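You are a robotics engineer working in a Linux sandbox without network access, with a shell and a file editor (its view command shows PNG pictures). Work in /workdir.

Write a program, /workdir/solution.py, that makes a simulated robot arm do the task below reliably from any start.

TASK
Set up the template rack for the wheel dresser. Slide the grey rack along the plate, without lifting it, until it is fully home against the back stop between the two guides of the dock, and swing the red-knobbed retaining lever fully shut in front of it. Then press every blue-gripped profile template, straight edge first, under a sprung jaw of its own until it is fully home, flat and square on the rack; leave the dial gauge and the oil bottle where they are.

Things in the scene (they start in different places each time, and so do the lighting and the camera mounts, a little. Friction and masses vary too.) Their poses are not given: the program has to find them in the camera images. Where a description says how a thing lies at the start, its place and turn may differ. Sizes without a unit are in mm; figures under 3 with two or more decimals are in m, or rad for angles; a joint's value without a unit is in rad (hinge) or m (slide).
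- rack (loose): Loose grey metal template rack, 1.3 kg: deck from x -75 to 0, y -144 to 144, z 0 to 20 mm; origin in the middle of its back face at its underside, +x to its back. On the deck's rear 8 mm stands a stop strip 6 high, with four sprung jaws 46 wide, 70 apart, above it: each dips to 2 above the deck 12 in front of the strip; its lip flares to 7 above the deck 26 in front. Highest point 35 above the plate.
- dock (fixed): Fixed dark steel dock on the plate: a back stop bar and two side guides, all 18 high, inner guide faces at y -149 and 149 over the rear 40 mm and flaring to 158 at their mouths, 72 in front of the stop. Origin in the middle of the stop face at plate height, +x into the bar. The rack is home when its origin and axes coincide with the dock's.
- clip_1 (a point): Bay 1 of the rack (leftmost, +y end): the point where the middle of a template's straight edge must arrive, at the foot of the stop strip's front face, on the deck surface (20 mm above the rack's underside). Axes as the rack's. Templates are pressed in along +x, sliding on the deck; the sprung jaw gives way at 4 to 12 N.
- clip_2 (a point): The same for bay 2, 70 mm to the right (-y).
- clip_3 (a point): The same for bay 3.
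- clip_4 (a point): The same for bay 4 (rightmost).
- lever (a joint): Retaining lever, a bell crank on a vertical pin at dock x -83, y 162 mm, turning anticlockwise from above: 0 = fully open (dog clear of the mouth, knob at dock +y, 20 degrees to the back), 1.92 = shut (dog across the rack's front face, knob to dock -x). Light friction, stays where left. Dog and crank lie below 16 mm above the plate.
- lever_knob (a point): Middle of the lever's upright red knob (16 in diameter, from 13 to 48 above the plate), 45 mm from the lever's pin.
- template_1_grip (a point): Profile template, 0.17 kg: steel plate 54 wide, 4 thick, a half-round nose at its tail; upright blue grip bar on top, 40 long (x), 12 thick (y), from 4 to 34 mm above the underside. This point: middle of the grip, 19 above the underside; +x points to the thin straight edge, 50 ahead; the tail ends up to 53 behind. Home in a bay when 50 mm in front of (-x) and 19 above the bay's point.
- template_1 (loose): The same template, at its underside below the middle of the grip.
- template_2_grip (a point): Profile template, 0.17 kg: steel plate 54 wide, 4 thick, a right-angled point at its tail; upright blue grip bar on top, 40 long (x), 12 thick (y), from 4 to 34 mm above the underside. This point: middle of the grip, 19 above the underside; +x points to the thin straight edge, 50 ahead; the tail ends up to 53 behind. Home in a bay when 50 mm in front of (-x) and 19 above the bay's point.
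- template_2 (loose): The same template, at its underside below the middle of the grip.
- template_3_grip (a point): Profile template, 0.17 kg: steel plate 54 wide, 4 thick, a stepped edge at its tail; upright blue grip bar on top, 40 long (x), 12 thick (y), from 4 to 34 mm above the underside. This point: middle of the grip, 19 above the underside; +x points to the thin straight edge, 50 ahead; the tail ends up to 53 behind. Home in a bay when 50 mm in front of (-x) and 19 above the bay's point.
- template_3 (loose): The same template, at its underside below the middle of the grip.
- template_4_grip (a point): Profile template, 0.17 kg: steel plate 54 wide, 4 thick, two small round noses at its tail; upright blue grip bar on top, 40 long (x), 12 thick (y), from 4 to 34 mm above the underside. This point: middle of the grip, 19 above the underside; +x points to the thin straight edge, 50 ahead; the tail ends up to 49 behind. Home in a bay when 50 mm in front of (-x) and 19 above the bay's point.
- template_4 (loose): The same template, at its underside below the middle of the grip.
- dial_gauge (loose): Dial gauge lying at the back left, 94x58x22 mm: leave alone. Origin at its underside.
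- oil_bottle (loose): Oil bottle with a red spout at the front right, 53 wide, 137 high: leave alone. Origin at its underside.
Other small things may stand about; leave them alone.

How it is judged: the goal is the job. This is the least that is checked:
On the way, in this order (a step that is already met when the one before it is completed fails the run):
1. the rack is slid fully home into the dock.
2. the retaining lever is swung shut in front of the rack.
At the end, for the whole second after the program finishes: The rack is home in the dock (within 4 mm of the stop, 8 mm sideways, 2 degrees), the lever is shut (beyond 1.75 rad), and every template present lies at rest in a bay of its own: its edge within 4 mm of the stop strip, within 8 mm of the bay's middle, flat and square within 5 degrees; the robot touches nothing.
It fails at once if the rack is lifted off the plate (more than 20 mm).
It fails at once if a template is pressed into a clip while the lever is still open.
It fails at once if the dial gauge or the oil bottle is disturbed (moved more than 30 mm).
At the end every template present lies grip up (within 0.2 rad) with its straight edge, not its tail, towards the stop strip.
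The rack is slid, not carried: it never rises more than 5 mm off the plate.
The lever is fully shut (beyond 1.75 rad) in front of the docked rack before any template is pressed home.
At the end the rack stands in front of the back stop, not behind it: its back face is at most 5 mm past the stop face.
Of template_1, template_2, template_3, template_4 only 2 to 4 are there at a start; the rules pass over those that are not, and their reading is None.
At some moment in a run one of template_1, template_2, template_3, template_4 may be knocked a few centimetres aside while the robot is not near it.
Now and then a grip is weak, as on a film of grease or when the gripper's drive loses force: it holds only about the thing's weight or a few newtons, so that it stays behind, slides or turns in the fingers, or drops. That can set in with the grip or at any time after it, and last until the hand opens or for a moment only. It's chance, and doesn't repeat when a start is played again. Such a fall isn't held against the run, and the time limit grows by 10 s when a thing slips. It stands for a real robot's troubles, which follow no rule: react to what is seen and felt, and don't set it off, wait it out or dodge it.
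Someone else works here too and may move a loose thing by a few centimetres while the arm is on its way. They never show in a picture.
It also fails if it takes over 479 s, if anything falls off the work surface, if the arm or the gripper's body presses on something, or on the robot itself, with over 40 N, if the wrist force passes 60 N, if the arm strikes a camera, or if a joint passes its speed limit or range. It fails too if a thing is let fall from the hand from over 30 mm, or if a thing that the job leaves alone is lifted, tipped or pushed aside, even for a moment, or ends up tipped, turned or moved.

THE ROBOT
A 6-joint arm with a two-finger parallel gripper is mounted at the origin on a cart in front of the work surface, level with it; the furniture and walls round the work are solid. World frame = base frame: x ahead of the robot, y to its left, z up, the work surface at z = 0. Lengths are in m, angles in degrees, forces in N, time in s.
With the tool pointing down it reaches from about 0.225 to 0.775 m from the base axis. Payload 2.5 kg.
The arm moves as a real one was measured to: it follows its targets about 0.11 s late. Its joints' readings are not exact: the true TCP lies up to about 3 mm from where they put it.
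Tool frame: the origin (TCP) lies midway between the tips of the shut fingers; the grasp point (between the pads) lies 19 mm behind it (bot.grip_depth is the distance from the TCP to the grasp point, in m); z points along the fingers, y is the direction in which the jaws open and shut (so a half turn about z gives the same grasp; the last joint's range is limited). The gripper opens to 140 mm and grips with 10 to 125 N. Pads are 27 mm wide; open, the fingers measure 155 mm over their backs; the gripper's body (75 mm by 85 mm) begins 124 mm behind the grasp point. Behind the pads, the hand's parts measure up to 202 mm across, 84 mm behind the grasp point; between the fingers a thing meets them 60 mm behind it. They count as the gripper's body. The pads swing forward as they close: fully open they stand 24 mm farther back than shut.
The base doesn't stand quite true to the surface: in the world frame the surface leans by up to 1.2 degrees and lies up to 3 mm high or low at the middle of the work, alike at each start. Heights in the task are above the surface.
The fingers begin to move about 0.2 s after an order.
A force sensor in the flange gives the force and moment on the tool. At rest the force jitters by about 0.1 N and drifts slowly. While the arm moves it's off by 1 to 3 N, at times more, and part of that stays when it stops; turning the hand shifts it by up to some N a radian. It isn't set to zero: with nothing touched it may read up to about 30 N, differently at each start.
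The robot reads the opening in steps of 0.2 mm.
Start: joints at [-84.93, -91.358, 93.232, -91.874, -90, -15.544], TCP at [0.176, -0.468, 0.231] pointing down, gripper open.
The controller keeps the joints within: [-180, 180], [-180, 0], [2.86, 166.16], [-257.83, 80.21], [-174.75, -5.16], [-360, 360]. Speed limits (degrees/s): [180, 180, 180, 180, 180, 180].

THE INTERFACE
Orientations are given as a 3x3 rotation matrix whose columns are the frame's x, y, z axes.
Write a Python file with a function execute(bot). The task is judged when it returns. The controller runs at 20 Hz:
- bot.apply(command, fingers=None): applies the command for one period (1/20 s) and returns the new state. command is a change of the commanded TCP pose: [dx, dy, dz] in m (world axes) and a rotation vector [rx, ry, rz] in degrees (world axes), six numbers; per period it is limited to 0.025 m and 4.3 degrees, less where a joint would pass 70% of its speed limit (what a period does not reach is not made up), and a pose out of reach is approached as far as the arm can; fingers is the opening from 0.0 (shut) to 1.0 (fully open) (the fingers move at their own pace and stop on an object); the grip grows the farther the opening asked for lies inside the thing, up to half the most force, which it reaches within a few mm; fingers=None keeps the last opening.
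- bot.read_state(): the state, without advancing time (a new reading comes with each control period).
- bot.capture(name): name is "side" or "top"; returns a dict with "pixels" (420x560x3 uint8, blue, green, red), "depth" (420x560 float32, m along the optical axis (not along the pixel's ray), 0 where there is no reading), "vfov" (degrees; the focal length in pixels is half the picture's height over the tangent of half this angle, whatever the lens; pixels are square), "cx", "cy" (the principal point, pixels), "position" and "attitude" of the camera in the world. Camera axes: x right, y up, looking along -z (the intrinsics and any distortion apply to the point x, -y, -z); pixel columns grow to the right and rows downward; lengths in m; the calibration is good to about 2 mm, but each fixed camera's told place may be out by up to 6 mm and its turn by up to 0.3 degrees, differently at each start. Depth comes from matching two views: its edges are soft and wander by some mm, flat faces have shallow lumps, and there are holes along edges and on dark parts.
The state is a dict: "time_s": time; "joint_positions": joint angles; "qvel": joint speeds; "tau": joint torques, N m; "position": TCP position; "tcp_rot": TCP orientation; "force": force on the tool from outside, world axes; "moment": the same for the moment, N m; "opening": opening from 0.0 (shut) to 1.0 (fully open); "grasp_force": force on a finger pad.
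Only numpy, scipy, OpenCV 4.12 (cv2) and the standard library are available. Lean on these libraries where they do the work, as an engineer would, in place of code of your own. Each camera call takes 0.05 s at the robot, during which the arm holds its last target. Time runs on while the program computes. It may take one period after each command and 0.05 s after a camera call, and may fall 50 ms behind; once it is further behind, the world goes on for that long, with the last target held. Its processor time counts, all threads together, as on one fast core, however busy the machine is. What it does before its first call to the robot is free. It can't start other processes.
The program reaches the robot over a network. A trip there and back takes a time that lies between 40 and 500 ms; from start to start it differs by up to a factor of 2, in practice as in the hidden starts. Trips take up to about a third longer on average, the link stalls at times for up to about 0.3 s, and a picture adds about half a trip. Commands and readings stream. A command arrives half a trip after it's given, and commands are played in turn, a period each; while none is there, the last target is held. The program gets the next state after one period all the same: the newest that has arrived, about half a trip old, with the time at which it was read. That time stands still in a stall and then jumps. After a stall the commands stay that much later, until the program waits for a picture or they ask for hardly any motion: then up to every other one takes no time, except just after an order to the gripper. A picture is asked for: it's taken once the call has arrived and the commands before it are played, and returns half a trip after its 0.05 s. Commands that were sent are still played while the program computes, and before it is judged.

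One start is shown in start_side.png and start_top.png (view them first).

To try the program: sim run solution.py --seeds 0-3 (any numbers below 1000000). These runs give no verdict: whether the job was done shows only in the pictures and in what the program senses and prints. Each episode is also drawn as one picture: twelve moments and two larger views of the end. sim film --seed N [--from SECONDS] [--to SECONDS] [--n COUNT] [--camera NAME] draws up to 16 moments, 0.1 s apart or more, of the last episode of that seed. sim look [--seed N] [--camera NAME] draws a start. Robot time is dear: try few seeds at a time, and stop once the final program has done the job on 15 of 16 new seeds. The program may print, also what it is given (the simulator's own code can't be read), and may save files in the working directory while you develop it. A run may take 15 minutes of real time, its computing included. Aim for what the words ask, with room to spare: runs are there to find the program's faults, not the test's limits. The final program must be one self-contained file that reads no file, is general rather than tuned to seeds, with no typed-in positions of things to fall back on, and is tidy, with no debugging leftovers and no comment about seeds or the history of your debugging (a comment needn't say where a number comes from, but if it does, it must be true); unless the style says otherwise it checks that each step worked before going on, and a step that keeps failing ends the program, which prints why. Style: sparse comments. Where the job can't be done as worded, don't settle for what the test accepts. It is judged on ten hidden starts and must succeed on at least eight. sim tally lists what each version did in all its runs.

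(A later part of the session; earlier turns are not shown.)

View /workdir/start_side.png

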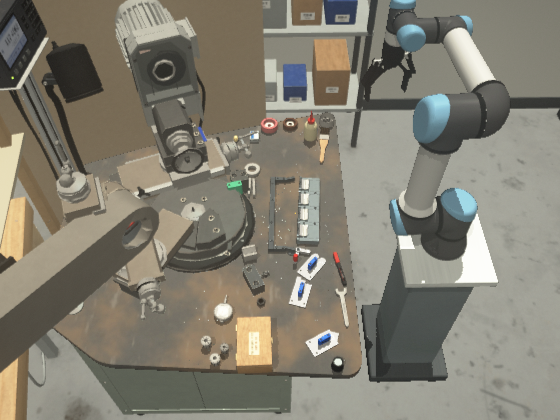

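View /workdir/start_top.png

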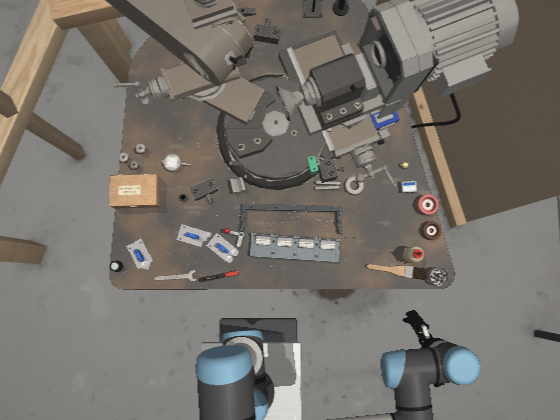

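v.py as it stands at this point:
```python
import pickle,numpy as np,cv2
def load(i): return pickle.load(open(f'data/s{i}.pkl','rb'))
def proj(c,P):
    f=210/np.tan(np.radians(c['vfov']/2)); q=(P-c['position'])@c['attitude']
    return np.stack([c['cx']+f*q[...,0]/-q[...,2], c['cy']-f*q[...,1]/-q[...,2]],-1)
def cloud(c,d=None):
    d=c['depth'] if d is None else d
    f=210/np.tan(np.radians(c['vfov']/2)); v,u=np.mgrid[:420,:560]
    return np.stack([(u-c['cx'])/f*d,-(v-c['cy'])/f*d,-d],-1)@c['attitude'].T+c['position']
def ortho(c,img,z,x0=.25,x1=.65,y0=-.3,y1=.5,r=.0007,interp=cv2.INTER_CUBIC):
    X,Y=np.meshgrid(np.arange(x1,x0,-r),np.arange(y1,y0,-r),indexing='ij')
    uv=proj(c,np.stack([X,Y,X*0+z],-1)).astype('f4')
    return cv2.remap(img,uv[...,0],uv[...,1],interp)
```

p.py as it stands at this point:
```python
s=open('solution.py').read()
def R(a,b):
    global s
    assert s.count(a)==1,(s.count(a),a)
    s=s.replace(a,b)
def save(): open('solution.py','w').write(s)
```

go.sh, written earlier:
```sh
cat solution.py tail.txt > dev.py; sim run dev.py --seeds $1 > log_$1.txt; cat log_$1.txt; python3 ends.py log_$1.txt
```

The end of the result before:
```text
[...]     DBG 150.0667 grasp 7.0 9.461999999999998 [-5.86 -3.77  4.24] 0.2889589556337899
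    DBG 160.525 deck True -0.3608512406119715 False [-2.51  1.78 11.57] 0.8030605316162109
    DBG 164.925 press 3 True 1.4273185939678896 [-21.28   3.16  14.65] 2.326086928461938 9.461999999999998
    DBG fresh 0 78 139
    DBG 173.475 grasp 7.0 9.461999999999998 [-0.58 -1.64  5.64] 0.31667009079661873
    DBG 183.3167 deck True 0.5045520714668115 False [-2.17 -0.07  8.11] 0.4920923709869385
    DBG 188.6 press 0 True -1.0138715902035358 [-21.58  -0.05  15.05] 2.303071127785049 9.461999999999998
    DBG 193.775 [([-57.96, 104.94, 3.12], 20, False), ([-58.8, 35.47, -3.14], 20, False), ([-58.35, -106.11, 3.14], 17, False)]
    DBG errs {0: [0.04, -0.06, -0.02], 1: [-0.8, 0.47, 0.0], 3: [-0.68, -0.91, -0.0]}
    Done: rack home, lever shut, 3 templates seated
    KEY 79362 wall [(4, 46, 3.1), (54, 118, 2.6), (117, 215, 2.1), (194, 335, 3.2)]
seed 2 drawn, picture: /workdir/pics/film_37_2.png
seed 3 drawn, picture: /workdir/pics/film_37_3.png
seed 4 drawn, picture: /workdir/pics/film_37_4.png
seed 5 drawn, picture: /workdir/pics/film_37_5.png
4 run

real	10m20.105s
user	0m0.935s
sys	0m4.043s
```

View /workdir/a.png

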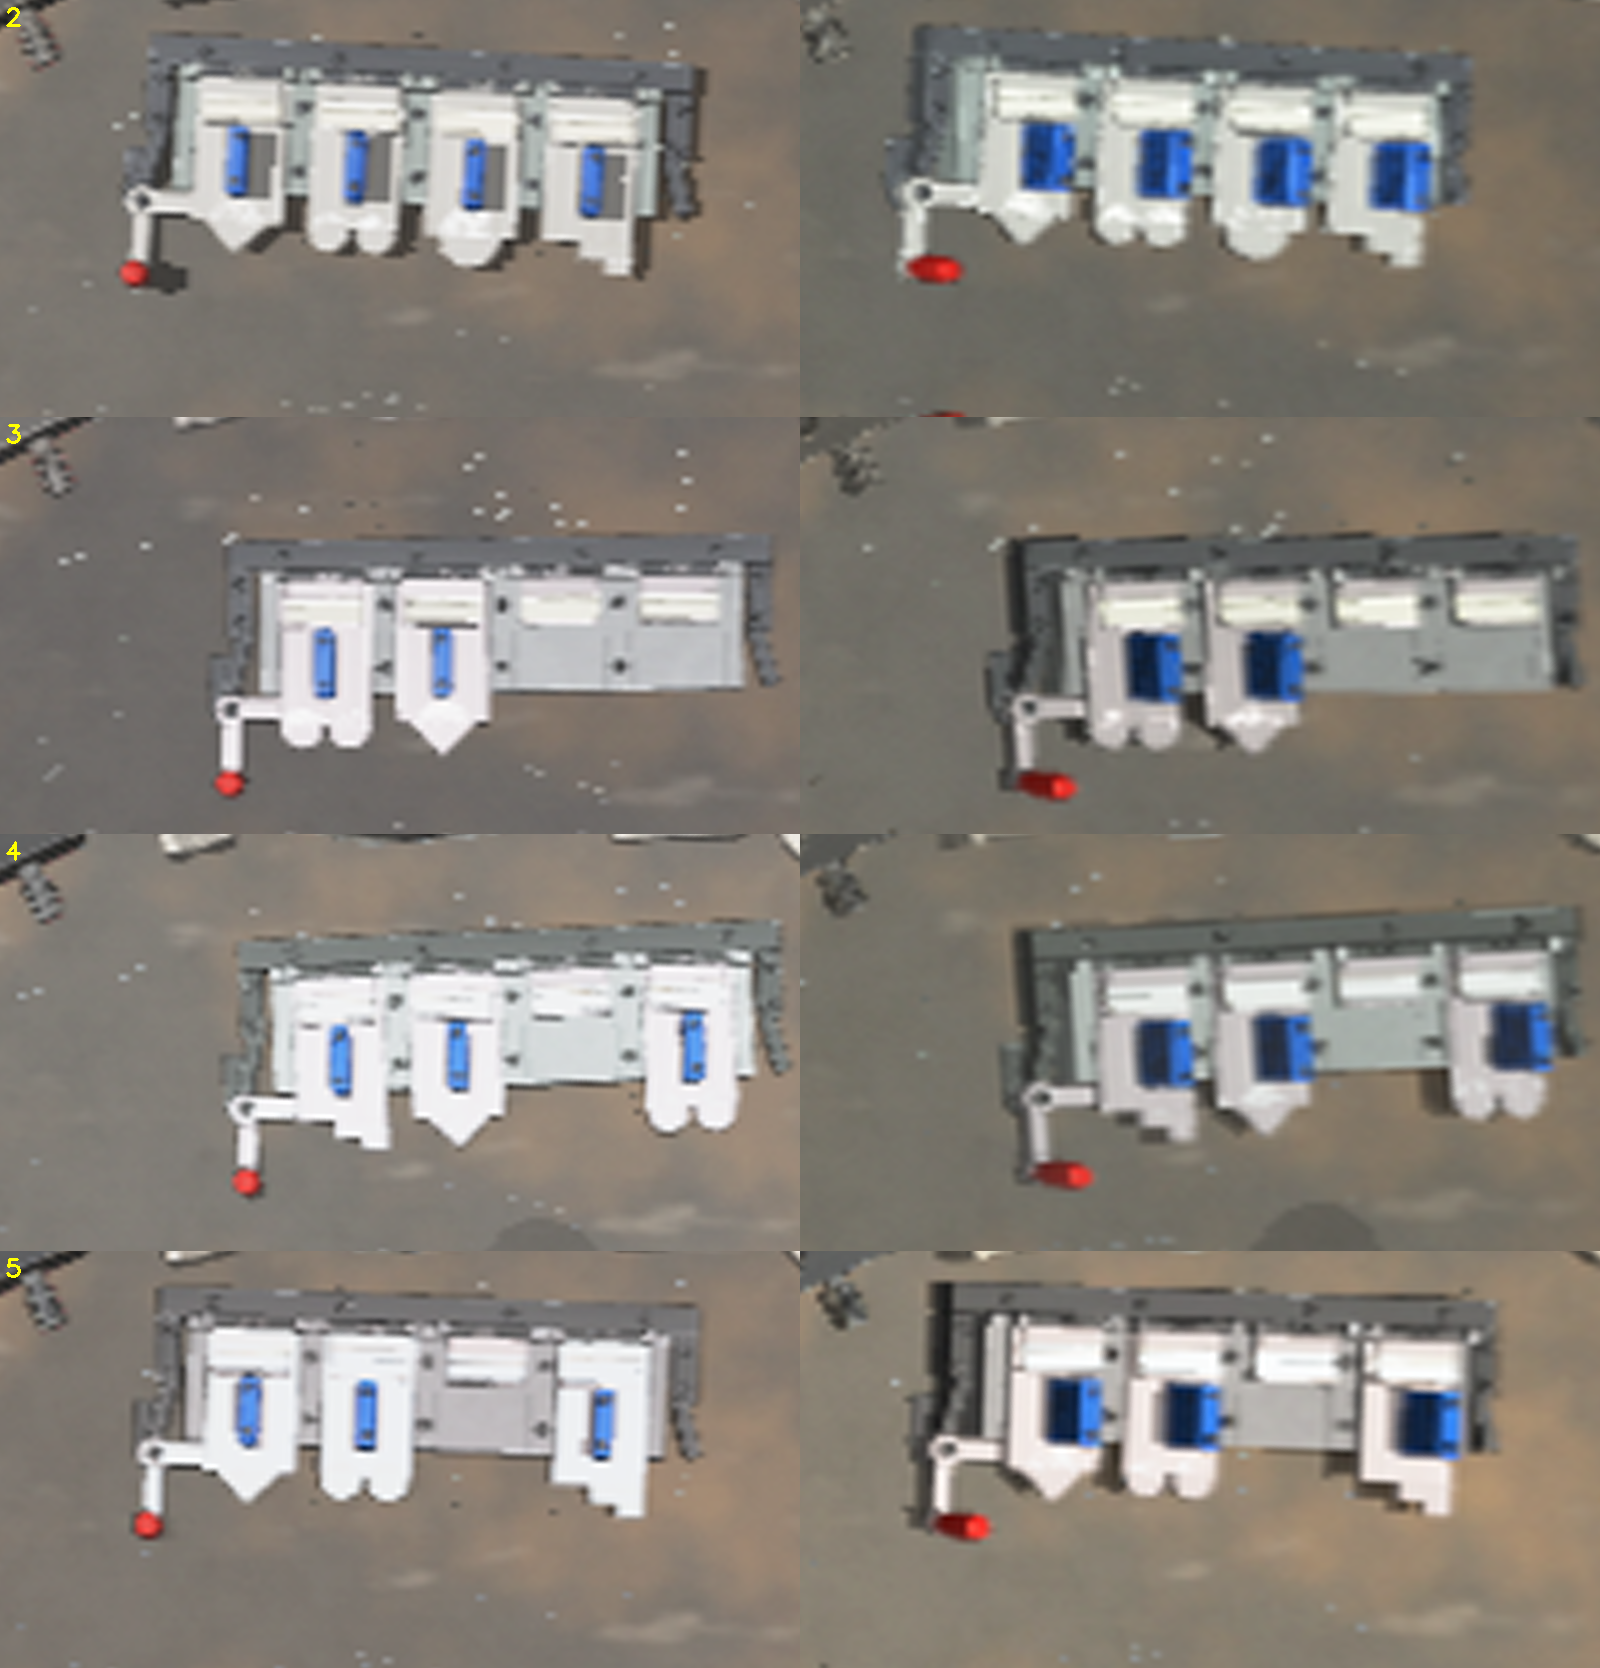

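```bash
cd /workdir; python3 - <<'E'
import pickle,numpy as np,cv2
np.set_printoptions(precision=1,suppress=True,linewidth=200)
C,S=pickle.load(open(f'data/r76094.pkl','rb'));S=np.array(S)*[1,1e3,1e3,1e3,1,1,1,140,1]
F=np.linalg.norm(S[:,4:7]-S[100,4:7],axis=1);i=F.argmax()
print(np.unique(S[F>28,0].round()));print(np.c_[S,F][i-20:i+25])
E
```

```text
[ 96.  97. 134. 161. 210. 234. 259. 260.]
[[132.8 566.4 227.5   9.7  -0.5   0.4  -8.5   9.6  61.3   4.9]
 [132.8 566.4 227.5   9.7  -0.5   0.3  -8.3   9.6  61.3   5.1]
 [133.  566.4 227.5   9.7  -0.3   0.4  -8.3   9.6  61.3   5.1]
 [133.  566.4 227.5   9.6  -0.2  -0.1  -8.5   9.6  61.3   4.8]
 [133.1 566.4 227.5   9.7  -0.2   0.2  -8.6   9.6  61.3   4.7]
 [133.1 566.4 227.5   9.7  -0.3   0.4  -8.2   9.6  61.3   5.2]
 [133.1 566.4 227.5   9.6  -0.1   0.5  -8.5   9.6  61.3   5. ]
 [133.2 566.4 227.5   9.6  -0.    0.4  -8.8   9.6  61.3   4.7]
 [133.2 566.4 227.5   9.7  -0.6   0.3  -8.5   9.6  61.3   4.9]
 [133.3 566.4 227.5   9.7  -0.6   0.1  -8.5   9.6  61.3   4.8]
 [133.4 566.4 227.5   9.6  -0.5   0.3  -8.4   9.6  61.3   5. ]
 [133.4 566.4 227.5   9.6  -0.4   0.4  -8.3   9.6  61.3   5.1]
 [133.5 566.4 227.5   9.7  -0.4   0.3  -8.2   9.6  61.3   5.2]
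 [133.5 566.4 227.5   9.6  -0.2   0.3  -8.4   9.6  61.3   5. ]
 [133.5 566.4 227.5   9.7  -0.4   0.3  -8.3   9.6  61.3   5.1]
 [133.5 566.4 227.5   9.7  -0.4   0.3  -8.3   9.6  61.3   5.1]
 [133.6 566.4 227.5   9.7  -0.6   0.4  -8.2   9.6  61.3   5.1]
 [133.6 566.4 227.5   9.7  -0.3   0.3  -8.8   9.6  61.3   4.7]
 [133.7 566.4 227.5   9.7  -0.3   0.4  -8.5   9.6  61.3   4.9]
 [133.7 566.3 227.5   9.7   2.2   0.5 -12.7   9.6  61.    3.7]
 [133.8 566.5 227.3  11.1  32.9   4.9 -63.7   9.5  61.   61.3]
 [133.9 566.  227.2  12.9  10.8   2.1 -52.7   9.3  61.5  41.5]
 [133.9 564.  226.7  16.6  -9.1  -3.4 -18.7   9.5  64.6  10.1]
 [134.  563.6 226.9  22.9 -15.   -3.6 -19.7   9.5  64.4  15.7]
 [134.  563.4 226.9  25.  -15.8  -4.3 -20.2   9.5  64.3  16.8]
 [134.1 564.9 227.3  32.5  -0.2  -0.6 -14.5   9.5  64.8   1.9]
 [134.1 565.8 227.4  40.   -1.6  -0.5 -15.1   9.5  64.8   2.4]
 [134.2 565.9 227.5  46.9  -0.3  -0.9 -14.6   9.5  64.8   1.8]
 [134.2 566.  227.5  53.2  -0.8   0.2 -15.    9.5  64.8   2.5]
 [134.2 566.  227.6  56.   -0.7  -0.8 -15.    9.5  64.8   2.1]
 [134.3 566.  227.6  60.9  -0.6  -1.2 -14.4   9.5  64.8   1.5]
 [134.3 566.1 227.6  64.4   0.2  -1.1 -15.    9.5  64.8   2.3]
 [134.4 566.1 227.5  66.6   0.2  -0.7 -15.4   9.5  64.8   2.7]
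 [134.4 566.  227.   67.5  -0.5  -0.2 -14.9   9.5  64.8   2.3]
 [134.6 565.8 219.1  68.   -0.3   0.4 -16.    9.5  64.8   3.5]
 [134.6 565.8 214.1  68.   -0.6   0.1 -16.    9.5  64.8   3.4]
 [134.7 565.8 208.3  68.1  -0.2  -0.6 -15.4   9.5  64.8   2.6]
 [134.7 565.8 207.2  68.1  -1.   -0.4 -15.6   9.5  64.8   2.7]
 [134.7 565.8 201.   68.1  -0.6  -0.1 -14.4   9.5  64.8   1.9]
 [134.8 565.8 194.9  68.2  -0.5   0.2 -15.3   9.5  64.8   2.8]
 [134.8 565.8 189.3  68.2   0.   -0.8 -15.5   9.5  64.8   2.7]
 [134.9 565.8 184.7  68.3  -0.5  -0.8 -15.3   9.5  64.8   2.4]
 [134.9 565.9 180.   68.4  -0.1  -1.6 -14.6   9.5  64.8   1.8]
 [135.  565.8 178.4  68.4  -0.1  -0.8 -14.7   9.5  64.8   2. ]
 [135.1 565.4 177.   68.3  -0.   -0.4 -14.7   9.5  64.8   2.1]]
```

```bash
cd /workdir; python3 - <<'E'
from v import *
C,S=pickle.load(open(f'data/r76094.pkl','rb'));d=load(2)
cs=[d['top'][0],d['side'][0]]+[c for n,t,c in C if 120<t<126][::-1]+[c for n,t,c in C[-2:]][::-1]
ims=[ortho(c,c['pixels'],.005,.48,.7,.08,.36,.0005) for c in cs]
cv2.imwrite('b.png',np.hstack([np.vstack(ims[i:i+2]) for i in(0,2,4)]))
E
```

View /workdir/b.png

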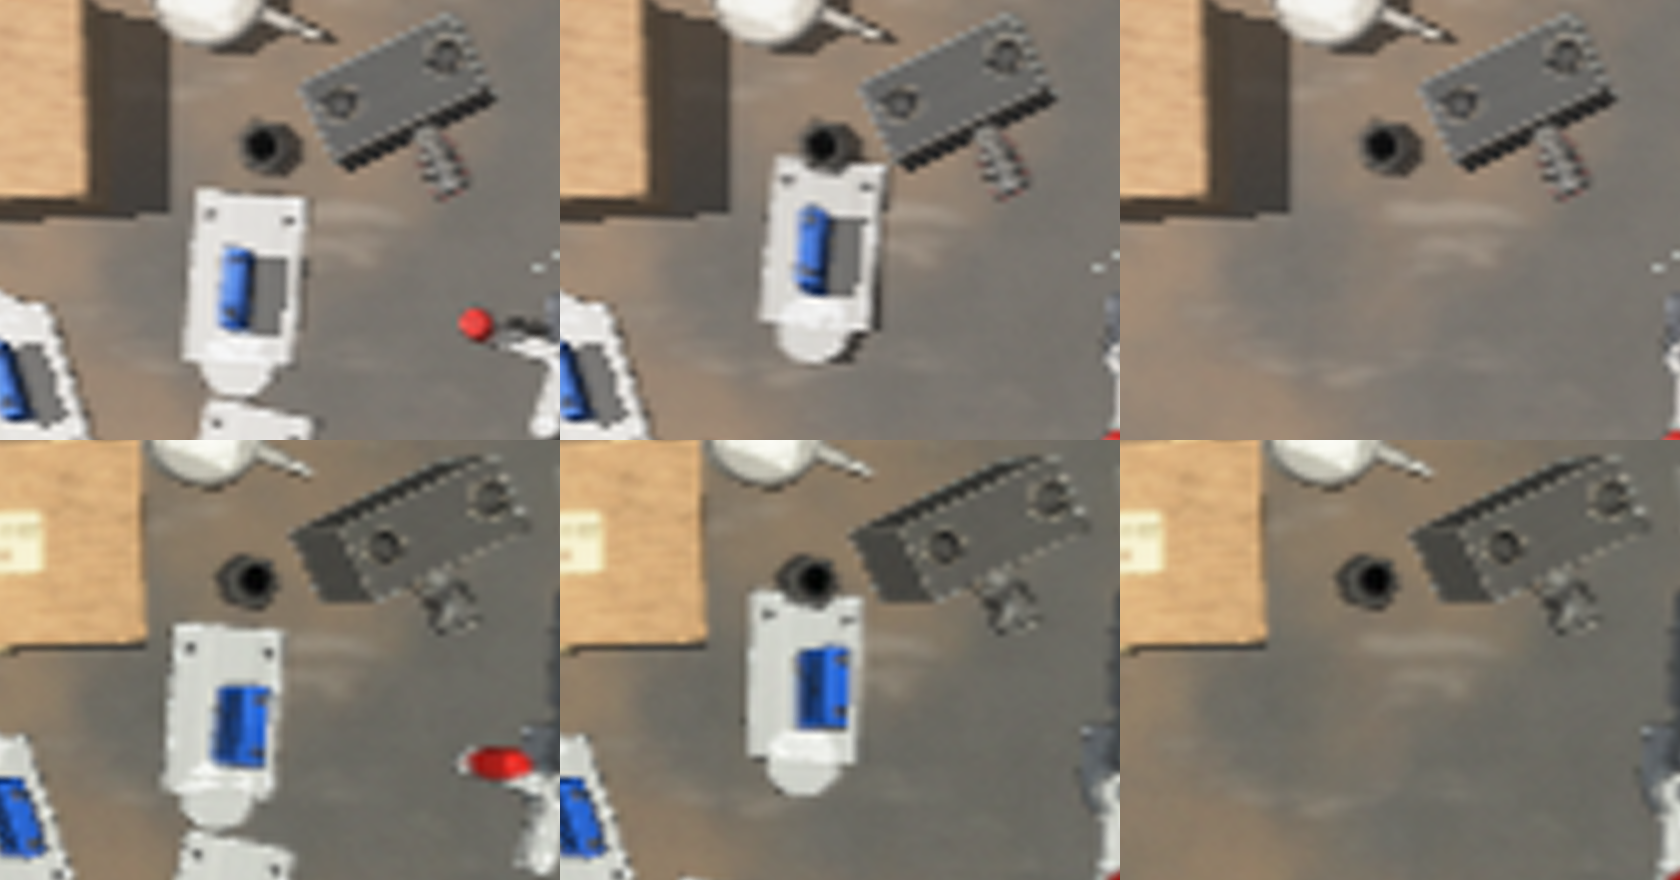

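```bash
cd /workdir; cat > p4.py <<'E'
from p import *
import p
R('''    def carry(self, xy, turn, width):
        arm = self.arm
''','''    def lift_off(self, width):
        """Start the lift by feel; if the template is caught, draw it away from what stands beside it."""
        arm = self.arm
        for _ in range(3):
            start = arm.target
            if not arm.creep(start + (0, 0, 4.5), 1.8, 12):
                return
            print(f"{arm.time:.0f} s: the template is caught; drawing it clear")
            arm.move(z=start[2])
            points = self.top.view.cloud()
            offsets = start[:2] - points[points[:, 2] > 12, :2]
            distances = np.linalg.norm(offsets, axis=1)
            x, y = offsets[(distances > 30) & (distances < 85)].sum(0)
            arm.creep(start + at_height(14 * unit(np.arctan2(y, x)), 0), 3.2, 25)
        arm.relax()
        arm.open(width + SPARE_GAP)
        raise Retry("the template will not come free")

    def carry(self, xy, turn, width):
        arm = self.arm
        if arm.target[2] < CARRY_Z - 10:
            self.lift_off(width)
''')
R('''        if template.plain:
            arm.move(z=HOLD_Z, speed=100)
''','''        arm.settle()
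        if template.plain:
            arm.move(z=HOLD_Z, speed=100)
''')
R('''        arm.arrive()
        landed''','''        arm.arrive()
        steady = not arm.slipped
        landed''')
R("level - 4), 1.1, 5)","level - 6), 1.1, 5)")
R("not -2.5 < deck","not -4 < deck")
R("abs(deck - level) < 2 and not arm.slipped","steady and abs(deck - level) < 2")
R("SEATED_X - 5)","SEATED_X - 6)")
save()
E
python3 p4.py; python3 -m pyflakes solution.py; time bash go.sh 2,15,20,17 | grep -v -e slid -e 'DBG \[' -e 'cam dock' -e ' rack [-0-9]' -e pushed -e 'side rack' -e ' grip '
```

View /workdir/a.png

```text
seed 2: ran (245.14 s, 6.08 s of it while the program computed)
  peaks (forces smoothed over 0.04 s; joint_speed as a share of its limit): {'wrist_N': 38.21, 'joint_speed': 0.48}; upsets: ['template_1 was moved 19 mm at 25.3 s', 'template_4 knocked at 51.5 s']
  printed:
    DBG 47.7667 plate 4.023559057214614 [[ -13.68  134.97]
     [ -13.68 -133.78]] [[ -23.1   142.81]
     [ -17.92 -141.85]]
    DBG dock [589.18 -94.44  -0.06] offset [-4.33 -2.62]
    DBG moved [0.54 8.23 0.04]
    DBG 119.575 lever 2.0239810443509842 [ 4.7   9.73 -0.79] 20.086
    DBG 125.575 [([-41.48, 320.0, -0.04], 0, True), ([-24.17, -364.11, -0.03], 0, True), ([-110.54, 439.15, -2.76], 0, True), ([-191.36, 355.2, -0.16], 0, True)]
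    DBG errs {}
    DBG room 43 59
    DBG fresh 0 83 182
    DBG 134.35 grasp 7.0 9.628 [-0.53  1.28  4.65] 0.6699268783100253
    136 s: the template is caught; drawing it clear
    138 s: the template is caught; drawing it clear
    138 s: the template is caught; drawing it clear
    140 s, seat the templates: the template will not come free
    DBG 144.1833 [([-41.44, 320.0, -0.04], 0, True), ([-24.15, -364.08, -0.03], 0, True), ([-110.57, 439.11, -2.76], 0, True), ([-191.34, 355.24, -0.16], 0, True)]
    DBG errs {}
    DBG room 41 41
    DBG fresh 0 81 182
    DBG 151.8917 grasp 7.0 9.628 [0.47 0.53 4.45] 0.6607921679042112
    153 s: the template is caught; drawing it clear
    155 s: the template is caught; drawing it clear
    155 s: the template is caught; drawing it clear
    156 s, seat the templates: the template will not come free
    DBG 161.0667 [([-41.46, 320.0, -0.04], 0, True), ([-24.15, -364.1, -0.03], 0, True), ([-110.55, 439.13, -2.76], 0, True), ([-191.34, 355.23, -0.16], 0, True)]
    DBG errs {}
    DBG room 42 22
    DBG fresh 0 82 183
    DBG 168.35 grasp 7.0 9.628 [0.87 1.23 5.28] 0.6679835547613027
    170 s: the template is caught; drawing it clear
    171 s: the template is caught; drawing it clear
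    172 s: the template is caught; drawing it clear
    173 s, seat the templates: the template will not come free
    DBG 177.675 [([-41.46, 320.01, -0.04], 0, True), ([-24.18, -364.11, -0.02], 0, True), ([-110.57, 439.12, -2.76], 0, True), ([-191.35, 355.21, -0.16], 0, True)]
    DBG errs {}
    DBG room 42 25
    DBG fresh 0 82 183
    DBG 185.7583 grasp 7.0 9.628 [0.16 1.29 4.21] 0.6695235208296156
    187 s: the template is caught; drawing it clear
    189 s: the template is caught; drawing it clear
    190 s: the template is caught; drawing it clear
    191 s, seat the templates: the template will not come free
    DBG 195.65 [([-41.47, 320.0, -0.04], 0, True), ([-24.18, -364.09, -0.02], 0, True), ([-110.55, 439.13, -2.76], 0, True), ([-191.39, 355.23, -0.16], 0, True)]
    DBG errs {}
    DBG room 38 27
    DBG fresh 0 80 182
    DBG 203.15 grasp 7.0 9.628 [-0.    1.06  5.31] 0.6833522033516869
    204 s: the template is caught; drawing it clear
    206 s: the template is caught; drawing it clear
    207 s: the template is caught; drawing it clear
    208 s, seat the templates: the template will not come free
    DBG 212.6583 [([-41.46, 319.99, -0.04], 0, True), ([-24.16, -364.1, -0.02], 0, True), ([-110.53, 439.15, -2.76], 0, True), ([-191.38, 355.23, -0.16], 0, True)]
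    DBG errs {}
    DBG room 41 31
    DBG fresh 0 82 182
    DBG 219.8917 grasp 7.0 9.628 [0.17 1.46 4.92] 0.6691179347002886
    221 s: the template is caught; drawing it clear
    224 s: the template is caught; drawing it clear
    224 s: the template is caught; drawing it clear
    225 s, seat the templates: the template will not come free
    DBG 229.8833 [([-41.46, 320.02, -0.04], 0, True), ([-24.17, -364.09, -0.03], 0, True), ([-110.56, 439.11, -2.76], 0, True), ([-191.36, 355.23, -0.16], 0, True)]
    DBG errs {}
    DBG room 42 41
    DBG fresh 0 82 182
    DBG 237.15 grasp 7.0 9.628 [0.29 1.62 5.  ] 0.662499497143006
    239 s: the template is caught; drawing it clear
    241 s: the template is caught; drawing it clear
    241 s: the template is caught; drawing it clear
    242 s, seat the templates: the template will not come free
    Stopped: could not seat the templates: the template will not come free
    KEY 76094 wall [(4, 35, 2.1), (52, 105, 4.3), (125, 225, 2.1), (149, 280, 4.2), (178, 363, 5.4), (212, 446, 3.3), (234, 489, 3.2)]
seed 15: ran (143.18 s, 2.58 s of it while the program computed)
  peaks (forces smoothed over 0.04 s; joint_speed as a share of its limit): {'wrist_N': 33.99, 'joint_speed': 0.53}; upsets: ['template_4 knocked at 32.9 s']
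  printed:
    DBG 38.3667 plate 4.237542835794819 [[ -13.53  135.34]
     [ -13.53 -133.52]] [[ -20.65  143.32]
     [ -20.35 -141.52]]
    DBG dock [585.14 -80.12   0.06] offset [ 4.03 -4.59]
    DBG moved [1.37 8.13 0.  ]
    DBG 98.0333 lever 2.0058632321547503 [ 7.92 10.66 -1.62] 20.086
    DBG 103.3333 [([-27.63, 455.33, -1.91], 0, True)]
    DBG errs {}
    DBG room 11 17
    DBG fresh 0 104 100
    DBG 110.7333 grasp 7.0 9.461999999999998 [-0.15  1.51  2.25] 0.31514253412850635
    DBG 122.275 deck True 0.05599006055190614 False [-1.49  0.37 10.65] 0.6703376770019531
    DBG 126.6917 press 0 True -0.7844509516759999 [-22.95  -1.67  19.44] 2.275364648970136 9.461999999999998
    DBG 132.1833 [([-57.32, 105.44, -3.11], 19, False)]
    DBG errs {0: [0.58, 0.37, 0.03]}
    132 s, seat the templates: a template is missing from view
    DBG 133.7 [([-57.29, 105.43, -3.11], 19, False)]
    DBG errs {0: [0.61, 0.37, 0.03]}
    134 s, seat the templates: a template is missing from view
    DBG 135.3167 [([-57.26, 105.46, -3.11], 19, False)]
    DBG errs {0: [0.63, 0.39, 0.03]}
    135 s, seat the templates: a template is missing from view
    DBG 136.7167 [([-57.29, 105.45, -3.11], 19, False)]
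    DBG errs {0: [0.61, 0.38, 0.03]}
    137 s, seat the templates: a template is missing from view
    DBG 138.225 [([-57.29, 105.44, -3.11], 19, False)]
    DBG errs {0: [0.6, 0.37, 0.03]}
    138 s, seat the templates: a template is missing from view
    DBG 139.825 [([-57.3, 105.44, -3.11], 19, False)]
    DBG errs {0: [0.6, 0.38, 0.04]}
    140 s, seat the templates: a template is missing from view
    DBG 141.2083 [([-57.27, 105.43, -3.11], 19, False)]
    DBG errs {0: [0.62, 0.37, 0.03]}
    141 s, seat the templates: a template is missing from view
    Stopped: could not seat the templates: a template is missing from view
    KEY 13097 wall [(3, 38, 2.2), (46, 103, 4.8), (103, 203, 2.2), (134, 262, 2.3), (138, 276, 2.1), (141, 287, 1.7)]
seed 20: ran (243.37 s, 3.52 s of it while the program computed)
  peaks (forces smoothed over 0.04 s; joint_speed as a share of its limit): {'wrist_N': 32.64, 'joint_speed': 0.54}; upsets: ['template_1 was moved 26 mm at 44.7 s']
  printed:
    DBG 52.2333 plate 3.8210994398135454 [[ -13.4   134.73]
     [ -13.4  -133.82]] [[ -23.26  142.55]
     [ -17.75 -141.87]]
    DBG dock [ 579.04 -111.46   -0.01] offset [5.04 7.88]
    DBG moved [-1.79  6.07  0.  ]
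    DBG 117.3833 lever 1.5038465639717593 [10.42  4.4  -0.7 ] 20.086
    DBG 135.8 lever 2.0213335858796846 [ 1.48  8.8  -2.65] 20.086
    DBG 140.9167 [([-56.08, 267.36, -0.72], 0, True), ([-89.91, -346.71, -0.08], 0, True), ([-120.0, 416.45, 1.63], 0, True)]
    DBG errs {}
    DBG room 41 55
    DBG fresh 0 103 175
    DBG 149.025 grasp 7.0 9.628 [-0.1   0.24  4.06] 0.32228087862022764
    DBG 161.275 deck True -0.6083418771344462 False [-2.02  0.18  8.15] 0.6228697299957275
    DBG 167.2 press 1 True -0.5393132064452288 [-21.22   0.35  15.51] 2.3080548209401264 9.461999999999998
    DBG room 19 48
    DBG fresh 0 262 293
    DBG 175.7583 grasp 7.0 9.461999999999998 [-0.35 -0.63  2.49] 0.2946844735928366
    DBG 187.175 deck True 0.7796881726912517 False [-1.86  1.61  9.18] 0.6138503551483154
    DBG 193.2833 press 3 True -1.38298238968477 [-20.2    2.43  13.86] 2.317325862011712 9.461999999999998
    DBG room 88 100
    DBG fresh 0 103 100
    DBG 202.4417 grasp 7.0 9.628 [ 0.22 -0.39  2.8 ] 0.2937237386147665
    205 s, seat the templates: the template slipped out of the fingers
    DBG 209.6833 [([-57.67, 35.42, 3.12], 18, False), ([-57.0, -103.87, 3.14], 19, False), ([-119.76, 416.57, 1.63], 0, True)]
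    DBG errs {1: [0.17, 0.42, -0.03], 3: [0.92, 1.21, -0.0]}
    DBG room 89 100
    DBG fresh 0 108 102
    DBG 216.9667 grasp 7.0 9.628 [ 0.4  -0.44  3.63] 0.28531746215197734
    DBG 230.4 deck True -1.15384740059919 False [-1.92  0.11  9.99] 0.8678734302520752
    DBG 235.3917 press 0 True 1.5842428663191228 [-22.75  -0.69  17.54] 2.2741938244094118 9.628
    DBG 241.5417 [([-57.71, 35.43, 3.12], 18, False), ([-56.98, -103.86, -3.14], 19, False), ([-57.5, 105.26, -3.14], 19, False)]
    DBG errs {1: [0.14, 0.43, -0.03], 3: [0.94, 1.22, 0.0], 0: [0.42, 0.21, 0.01]}
    Done: rack home, lever shut, 3 templates seated
    KEY 79520 wall [(4, 39, 1.9), (60, 114, 2.2), (123, 204, 2.2), (199, 338, 3.5), (241, 440, 1.8)]
seed 17: ran (222.94 s, 3.45 s of it while the program computed)
  peaks (forces smoothed over 0.04 s; joint_speed as a share of its limit): {'wrist_N': 32.93, 'joint_speed': 0.52}; upsets: ['template_3 knocked at 38.8 s']
  printed:
    DBG 43.9167 plate 4.036464737937042 [[ -13.42  135.13]
     [ -13.42 -133.31]] [[ -18.14  143.18]
     [ -22.82 -141.14]]
    DBG dock [ 590.2  -123.79   -0.05] offset [ 7.06 -3.73]
    DBG moved [ 1.45 16.43  0.  ]
    51 s, dock and lock the rack: the rack seems to have been moved
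    DBG moved [1.35 4.26 0.  ]
    DBG 119.3 lever 1.993969527529397 [ 6.79  9.57 -0.47] 20.086
    DBG 124.9917 [([-23.49, -338.91, -1.48], 0, True), ([-153.17, 483.35, -2.54], 0, True), ([-168.01, 326.69, 2.14], 0, True)]
    DBG errs {}
    DBG room 25 54
    DBG fresh 0 89 106
    DBG 131.7667 grasp 7.0 9.461999999999998 [0.12 0.47 2.67] 0.2960848139906577
    DBG 143.1417 deck True 0.2617399157066451 False [-0.93  1.41  9.12] 0.5608212947845459
    DBG 148.2583 press 3 True 0.15720699453320464 [-22.15   3.52  14.67] 2.283130634295965 9.461999999999998
    DBG room 100 100
    DBG fresh 0 117 130
    DBG 156.7583 grasp 7.0 9.461999999999998 [-0.29 -0.48  3.12] 0.30681434404842073
    DBG 169.3917 deck True -0.33433782057839423 False [-2.11  0.71  9.59] 0.6405758857727051
    DBG 174.175 press 1 True 0.5567491099795987 [-22.38   1.21  17.18] 2.293355945830873 9.461999999999998
    DBG room 67 58
    DBG fresh 0 73 132
    DBG 182.6917 grasp 7.0 9.628 [-0.35 -0.85  3.17] 0.3088094223695185
    186 s, seat the templates: the template slipped out of the fingers
    DBG 189.9667 [([-57.44, 35.16, -3.13], 20, False), ([-57.16, -104.62, 3.14], 20, False), ([-152.95, 482.19, -2.55], 0, True)]
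    DBG errs {1: [0.56, 0.16, 0.01], 3: [0.84, 0.38, -0.0]}
    DBG room 68 54
    DBG fresh 0 76 135
    DBG 197.275 grasp 7.0 9.628 [-0.12 -0.36  3.47] 0.3150582931470935
    DBG 210.4167 deck True -0.5640369692120508 False [-1.35  0.29  6.8 ] 0.44101953506469727
    DBG 215.5917 press 0 True -0.4194693365401463 [-22.26   0.87  17.24] 2.292769204008881 9.461999999999998
    DBG 221.2 [([-58.0, 104.49, 3.1], 19, False), ([-57.47, 35.14, -3.13], 20, False), ([-57.15, -104.6, 3.14], 20, False)]
    DBG errs {0: [-0.09, -0.56, -0.04], 1: [0.53, 0.14, 0.01], 3: [0.85, 0.4, -0.0]}
    Done: rack home, lever shut, 3 templates seated
    KEY 84607 wall [(1, 0, 6.1), (4, 39, 2.0), (55, 111, 1.8), (103, 180, 1.7), (179, 297, 1.8), (221, 414, 2.2)]
seed 2 drawn, picture: /workdir/pics/film_41_2.png
seed 15 drawn, picture: /workdir/pics/film_41_15.png
seed 17 drawn, picture: /workdir/pics/film_41_17.png
seed 20 drawn, picture: /workdir/pics/film_41_20.png
4 run

real	9m14.873s
user	0m0.930s
sys	0m2.530s
```

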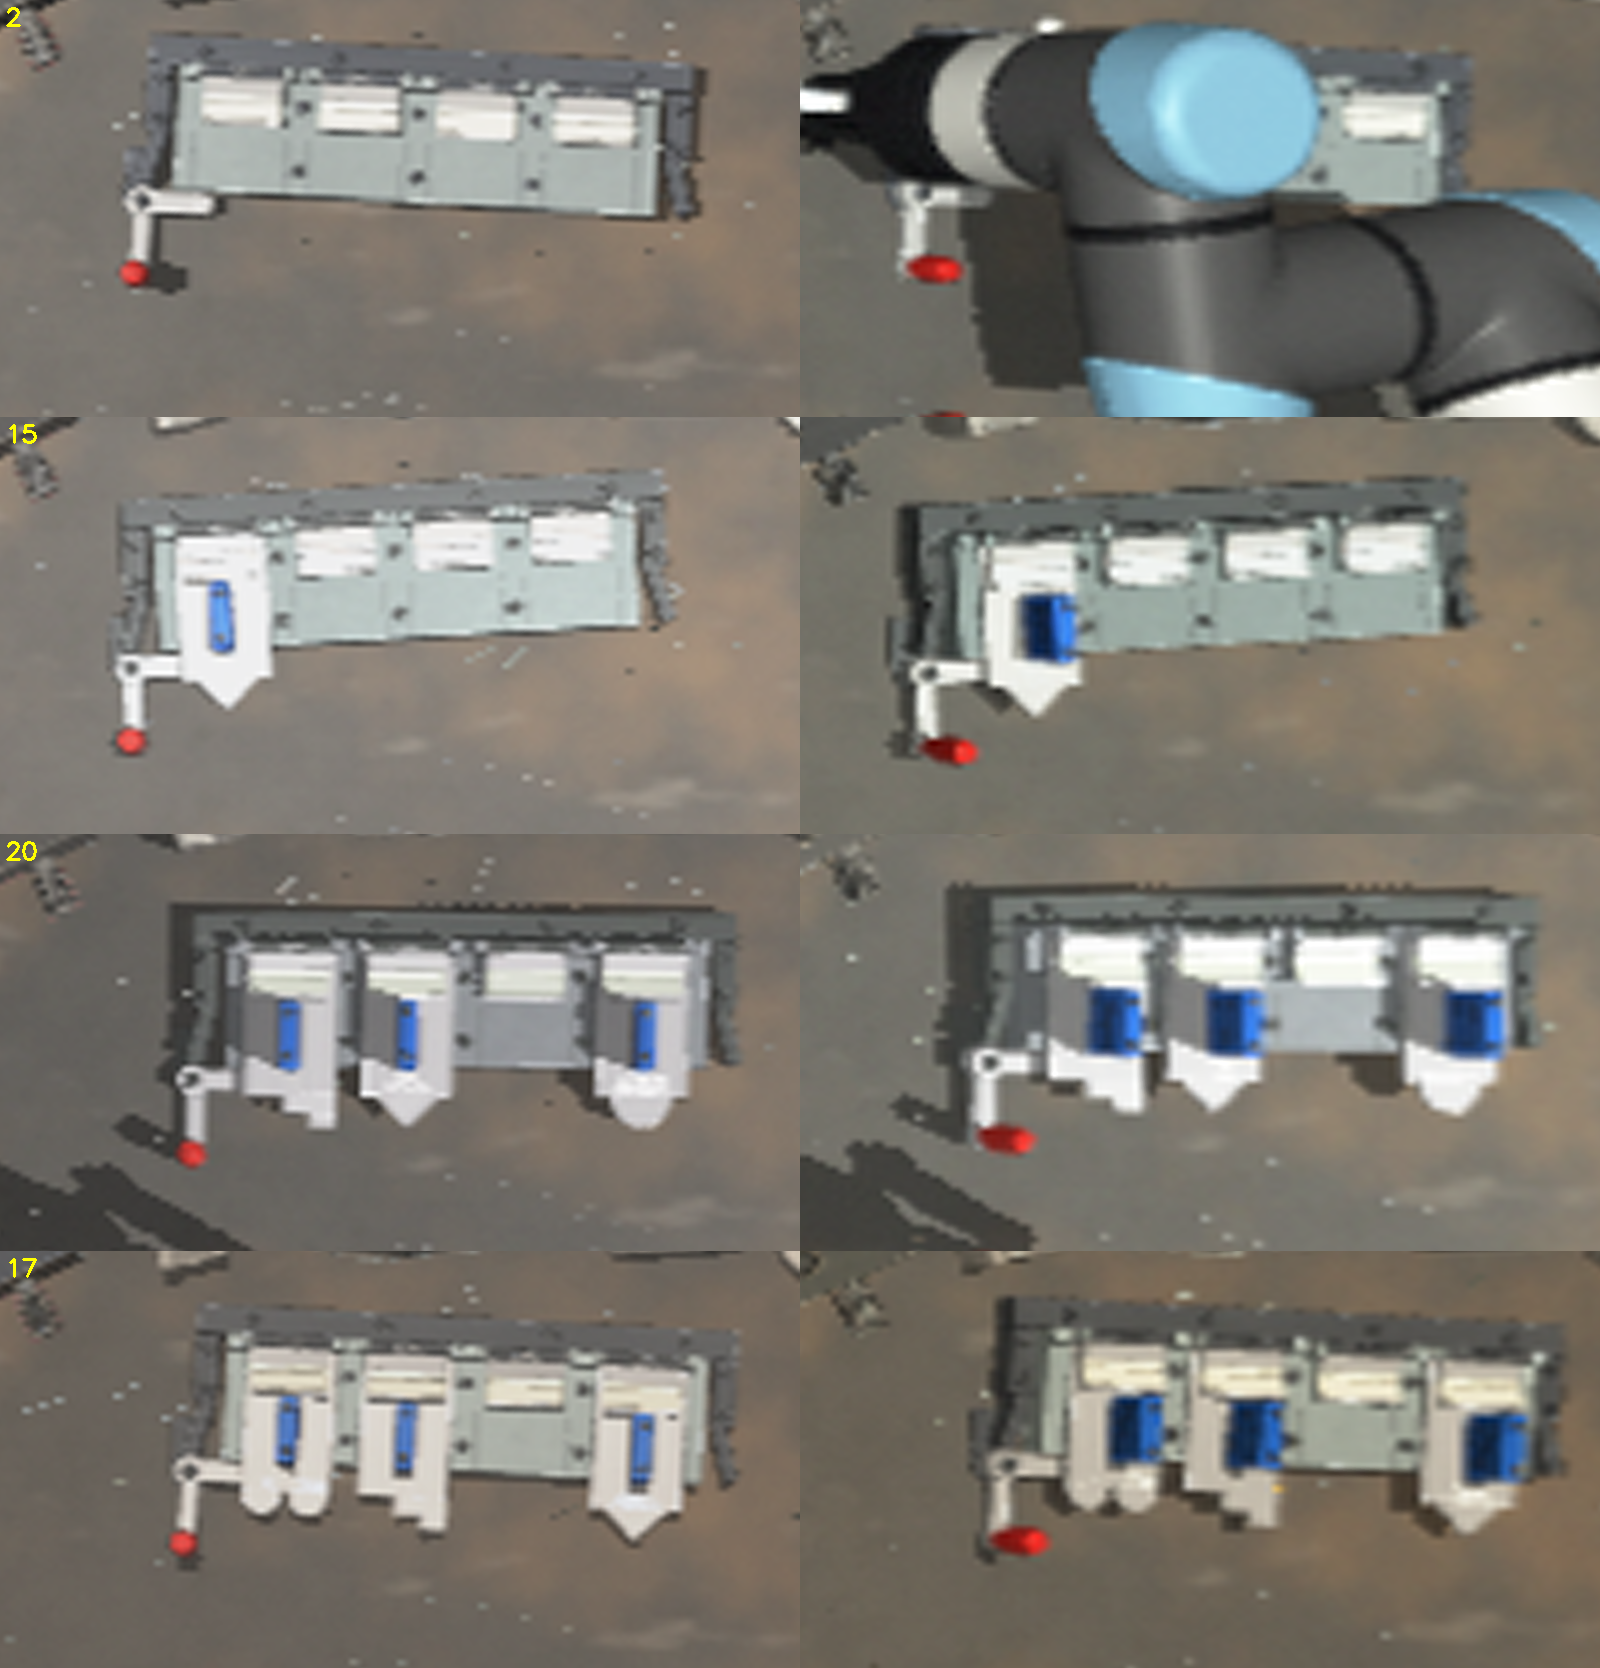

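```bash
cd /workdir; python3 - <<'E'
from v import *
np.set_printoptions(precision=1,suppress=True,linewidth=200)
C,S=pickle.load(open(f'data/r76094.pkl','rb'));S=np.array(S)*[1,1e3,1e3,1e3,1,1,1,140,1]
b=S[(S[:,0]>130)&(S[:,0]<131.3),4:7].mean(0);S[:,4:7]-=b
print(S[(S[:,0]>132.5)&(S[:,0]<140.5)][::3])
C,S=pickle.load(open(f'data/r79520.pkl','rb'));S=np.array(S)*[1,1e3,1e3,1e3,1,1,1,140,1]
S[:,4:7]-=S[(S[:,0]>108)&(S[:,0]<109),4:7].mean(0)
print(S[(S[:,0]>108.5)&(S[:,0]<118.5)][::6])
C,S=pickle.load(open(f'data/r13097.pkl','rb'))
cv2.imwrite('b.png',np.hstack([ortho(c,c['pixels'],.01,.38,.8,-.68,-.3,.0007) for c in (load(15)['top'][0],C[-1][2],C[-2][2])]))
E
```

View /workdir/b.png

```text
[[132.6 566.2 227.4  35.9   0.2  -0.4  -0.2  36.    0. ]
 [132.7 566.1 227.3  25.3   0.3  -1.    0.4  36.    0. ]
 [132.8 566.  227.2  14.3  -0.   -0.8   0.1  36.    0. ]
 [133.  566.  227.2   9.3  -1.7  -0.2   1.7  36.    1. ]
 [133.1 566.  227.1   9.2  -1.4  -2.5   2.   35.    1.2]
 [133.3 566.3 226.9   9.3  -0.5  -2.7   3.   30.5   1.3]
 [133.5 566.4 226.8   9.4  -0.6  -3.2   3.4  24.9   1.6]
 [133.6 566.4 226.7   9.4  -0.2  -3.3   3.6  22.7   1.6]
 [133.7 566.4 226.7   9.4  -0.3  -3.4   3.7  18.3   1.7]
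 [133.9 566.5 227.3   9.5   1.7   1.7   2.1  12.3   5.2]
 [134.  566.5 227.4   9.6   0.5   1.    3.6  10.6  40.2]
 [134.2 566.5 227.5   9.7   0.2   0.6   4.8   9.6  61.3]
 [134.3 566.5 227.5   9.7  -0.    0.9   5.1   9.6  61.3]
 [134.4 566.5 227.4   9.7   0.    0.8   5.    9.6  61.3]
 [134.7 566.5 227.5   9.7  -0.4   0.7   4.8   9.6  61.3]
 [134.8 566.5 227.5   9.7   0.1   0.7   5.1   9.6  61.3]
 [135.  566.5 227.5   9.7   0.2   0.8   4.9   9.6  61.3]
 [135.1 566.5 227.4   9.8   2.5   1.    0.8   9.6  61. ]
 [135.3 566.5 227.4   9.9   6.7   1.9  -6.1   9.6  61. ]
 [135.4 566.5 227.4  10.    8.4   2.4  -9.1   9.6  61. ]
 [135.5 566.5 227.4  10.2  11.6   3.2 -14.5   9.6  61. ]
 [135.7 566.6 227.3  10.4  17.4   4.1 -22.6   9.5  61. ]
 [135.8 566.6 227.3  10.5  17.9   4.4 -24.    9.5  61. ]
 [136.  566.6 227.3  10.5  19.2   4.8 -26.    9.5  61. ]
 [136.2 566.6 227.3  10.6  20.    4.6 -27.1   9.5  61. ]
 [136.4 566.6 227.3  10.6  20.    5.  -27.    9.5  61. ]
 [136.5 566.6 227.3  10.5  16.5   4.2 -21.5   9.5  61.6]
 [136.6 566.5 227.4   9.9   3.6   1.9  -0.8   9.5  63.5]
 [136.8 566.3 227.6   9.7   8.5   1.3  -1.9   9.5  63.3]
 [136.9 566.2 227.6   9.7  14.3   1.3  -6.1   9.5  62.9]
 [137.1 566.  227.6   9.7  21.1   1.  -11.4   9.5  62.4]
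 [137.3 566.  227.6   9.7  23.6   1.1 -13.3   9.5  62.3]
 [137.4 566.  227.6   9.7  24.3   0.7 -13.5   9.5  62.2]
 [137.6 565.9 227.6   9.7  26.3   1.1 -15.9   9.5  62. ]
 [137.8 565.9 227.6   9.7  28.9   1.  -17.2   9.5  61.9]
 [137.9 565.9 227.6   9.7  30.1   0.9 -18.3   9.5  61.8]
 [137.9 565.8 227.6   9.6  30.3   0.8 -18.6   9.5  61.7]
 [138.1 565.8 227.6   9.6  30.5   0.8 -18.7   9.5  61.7]
 [138.3 565.8 227.6   9.6  30.9   0.9 -19.1   9.5  61.7]
 [138.5 565.8 227.6   9.6  30.8   1.1 -19.3   9.5  61.7]
 [138.6 565.8 227.6   9.7  31.    0.9 -19.2   9.5  61.7]
 [138.8 565.8 227.6   9.6  30.9   1.  -19.3   9.5  61.7]
 [138.9 565.8 227.7   9.6  31.4   0.9 -19.5   9.5  61.7]
 [139.1 565.9 227.6   9.7  28.1   0.8 -17.3   9.5  61.9]
 [139.2 566.3 227.5   9.8   8.8  -0.1  -4.3   9.5  63.1]
 [139.4 566.4 227.5   9.8   5.7  -0.4  -2.8   9.5  63.2]
 [139.5 565.9 227.7   9.7   0.3  -0.4  -0.4  35.4   0. ]
 [139.7 565.8 227.7   9.7   0.   -0.5   0.   36.    0.1]
 [139.8 565.8 227.7   9.7   0.3  -0.1   0.   36.    0.1]
 [140.  565.8 227.7   9.7   0.3  -0.2   0.   36.    0.1]
 [140.2 565.8 227.7   9.7   0.1  -0.3  -0.2  36.    0.1]
 [140.3 565.6 227.6  13.3  -0.9  -0.5  -1.6  36.    0. ]
 [140.4 565.6 227.7  17.9  -0.2  -0.5  -1.4  36.    0. ]
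 [140.5 565.7 227.8  32.6  -0.2   0.2  -1.2  36.    0. ]]
[[108.5 487.   71.2 127.2   0.8   0.1  -0.5  34.    0. ]
 [108.8 508.3  93.4 126.8   1.8  -0.2  -0.6  34.    0. ]
 [109.1 510.8  95.7 117.5   1.3  -0.1   1.3  34.    0. ]
 [109.4 510.4  95.2  81.9   1.    0.2  -1.6  34.    0. ]
 [109.7 510.6  95.   64.2   0.7  -1.4   0.2  34.    0. ]
 [109.9 510.5  94.7  43.8   1.   -0.6  -1.2  34.    0. ]
 [110.3 510.4  94.5  29.8   1.5  -1.4   0.2  34.    0. ]
 [110.6 510.4  94.5  29.8   1.1  -1.3   0.1  34.    0. ]
 [110.9 510.4  94.5  29.8   0.9  -1.4   0.3  34.    0. ]
 [111.2 510.4  94.5  29.8   1.1  -1.4  -0.   34.    0. ]
 [111.5 510.4  94.5  29.8   1.3  -1.2  -0.   19.9   0. ]
 [111.8 510.4  94.5  29.8   1.1  -1.5   0.3  19.9   0. ]
 [112.1 509.7  94.7  29.8   1.6  -0.7  -0.3  19.9   0. ]
 [112.4 507.2  95.3  29.8   2.4  -2.3  -0.1  20.1   0.4]
 [112.6 504.7  95.8  29.8   3.   -0.8  -0.2  20.1   0.4]
 [112.9 500.9  96.3  29.8   3.6  -2.1  -0.6  20.1   0.4]
 [113.3 495.4  96.4  29.8   4.5  -1.7   0.1  20.1   0.3]
 [113.6 491.8  96.1  29.9   5.5  -1.7  -0.5  20.1   0.3]
 [113.9 488.3  95.6  29.9   5.2  -1.6  -0.7  20.1   0.3]
 [114.2 485.   94.7  29.9   6.2  -1.8  -0.9  20.1   0.3]
 [114.5 481.   93.4  29.9   6.6  -1.4  -0.4  20.1   0.3]
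 [114.8 477.8  92.1  30.    7.8  -1.1  -1.   20.1   0.3]
 [115.1 474.   90.   30.    8.4  -0.8   0.1  20.1   0.3]
 [115.3 472.1  88.8  30.    8.4  -1.   -1.6  20.1   0.3]
 [115.7 468.5  86.1  30.1   9.5  -0.6  -0.1  20.1   0.3]
 [116.  466.1  84.   30.1   9.7   0.5  -0.8  20.1   0.3]
 [116.3 463.8  81.6  30.1   9.8   0.8  -0.3  20.1   0.3]
 [116.6 461.   78.2  30.2  10.7   1.3  -0.6  20.1   0.3]
 [116.9 459.   75.3  30.2  10.7   1.6   0.2  20.1   0.3]
 [117.2 456.9  71.5  30.3  11.7   2.4  -0.1  20.1   0.3]
 [117.5 456.   69.7  30.3  11.9   2.9  -0.8  20.1   0.3]
 [117.8 456.   69.6  30.3  12.2   2.8  -0.8  20.1   0.3]
 [118.1 456.   69.7  30.3  11.5   2.8  -0.3  19.9   0.2]
 [118.4 456.1  69.9  30.3  10.8   2.3  -0.2  19.9   0. ]]
```

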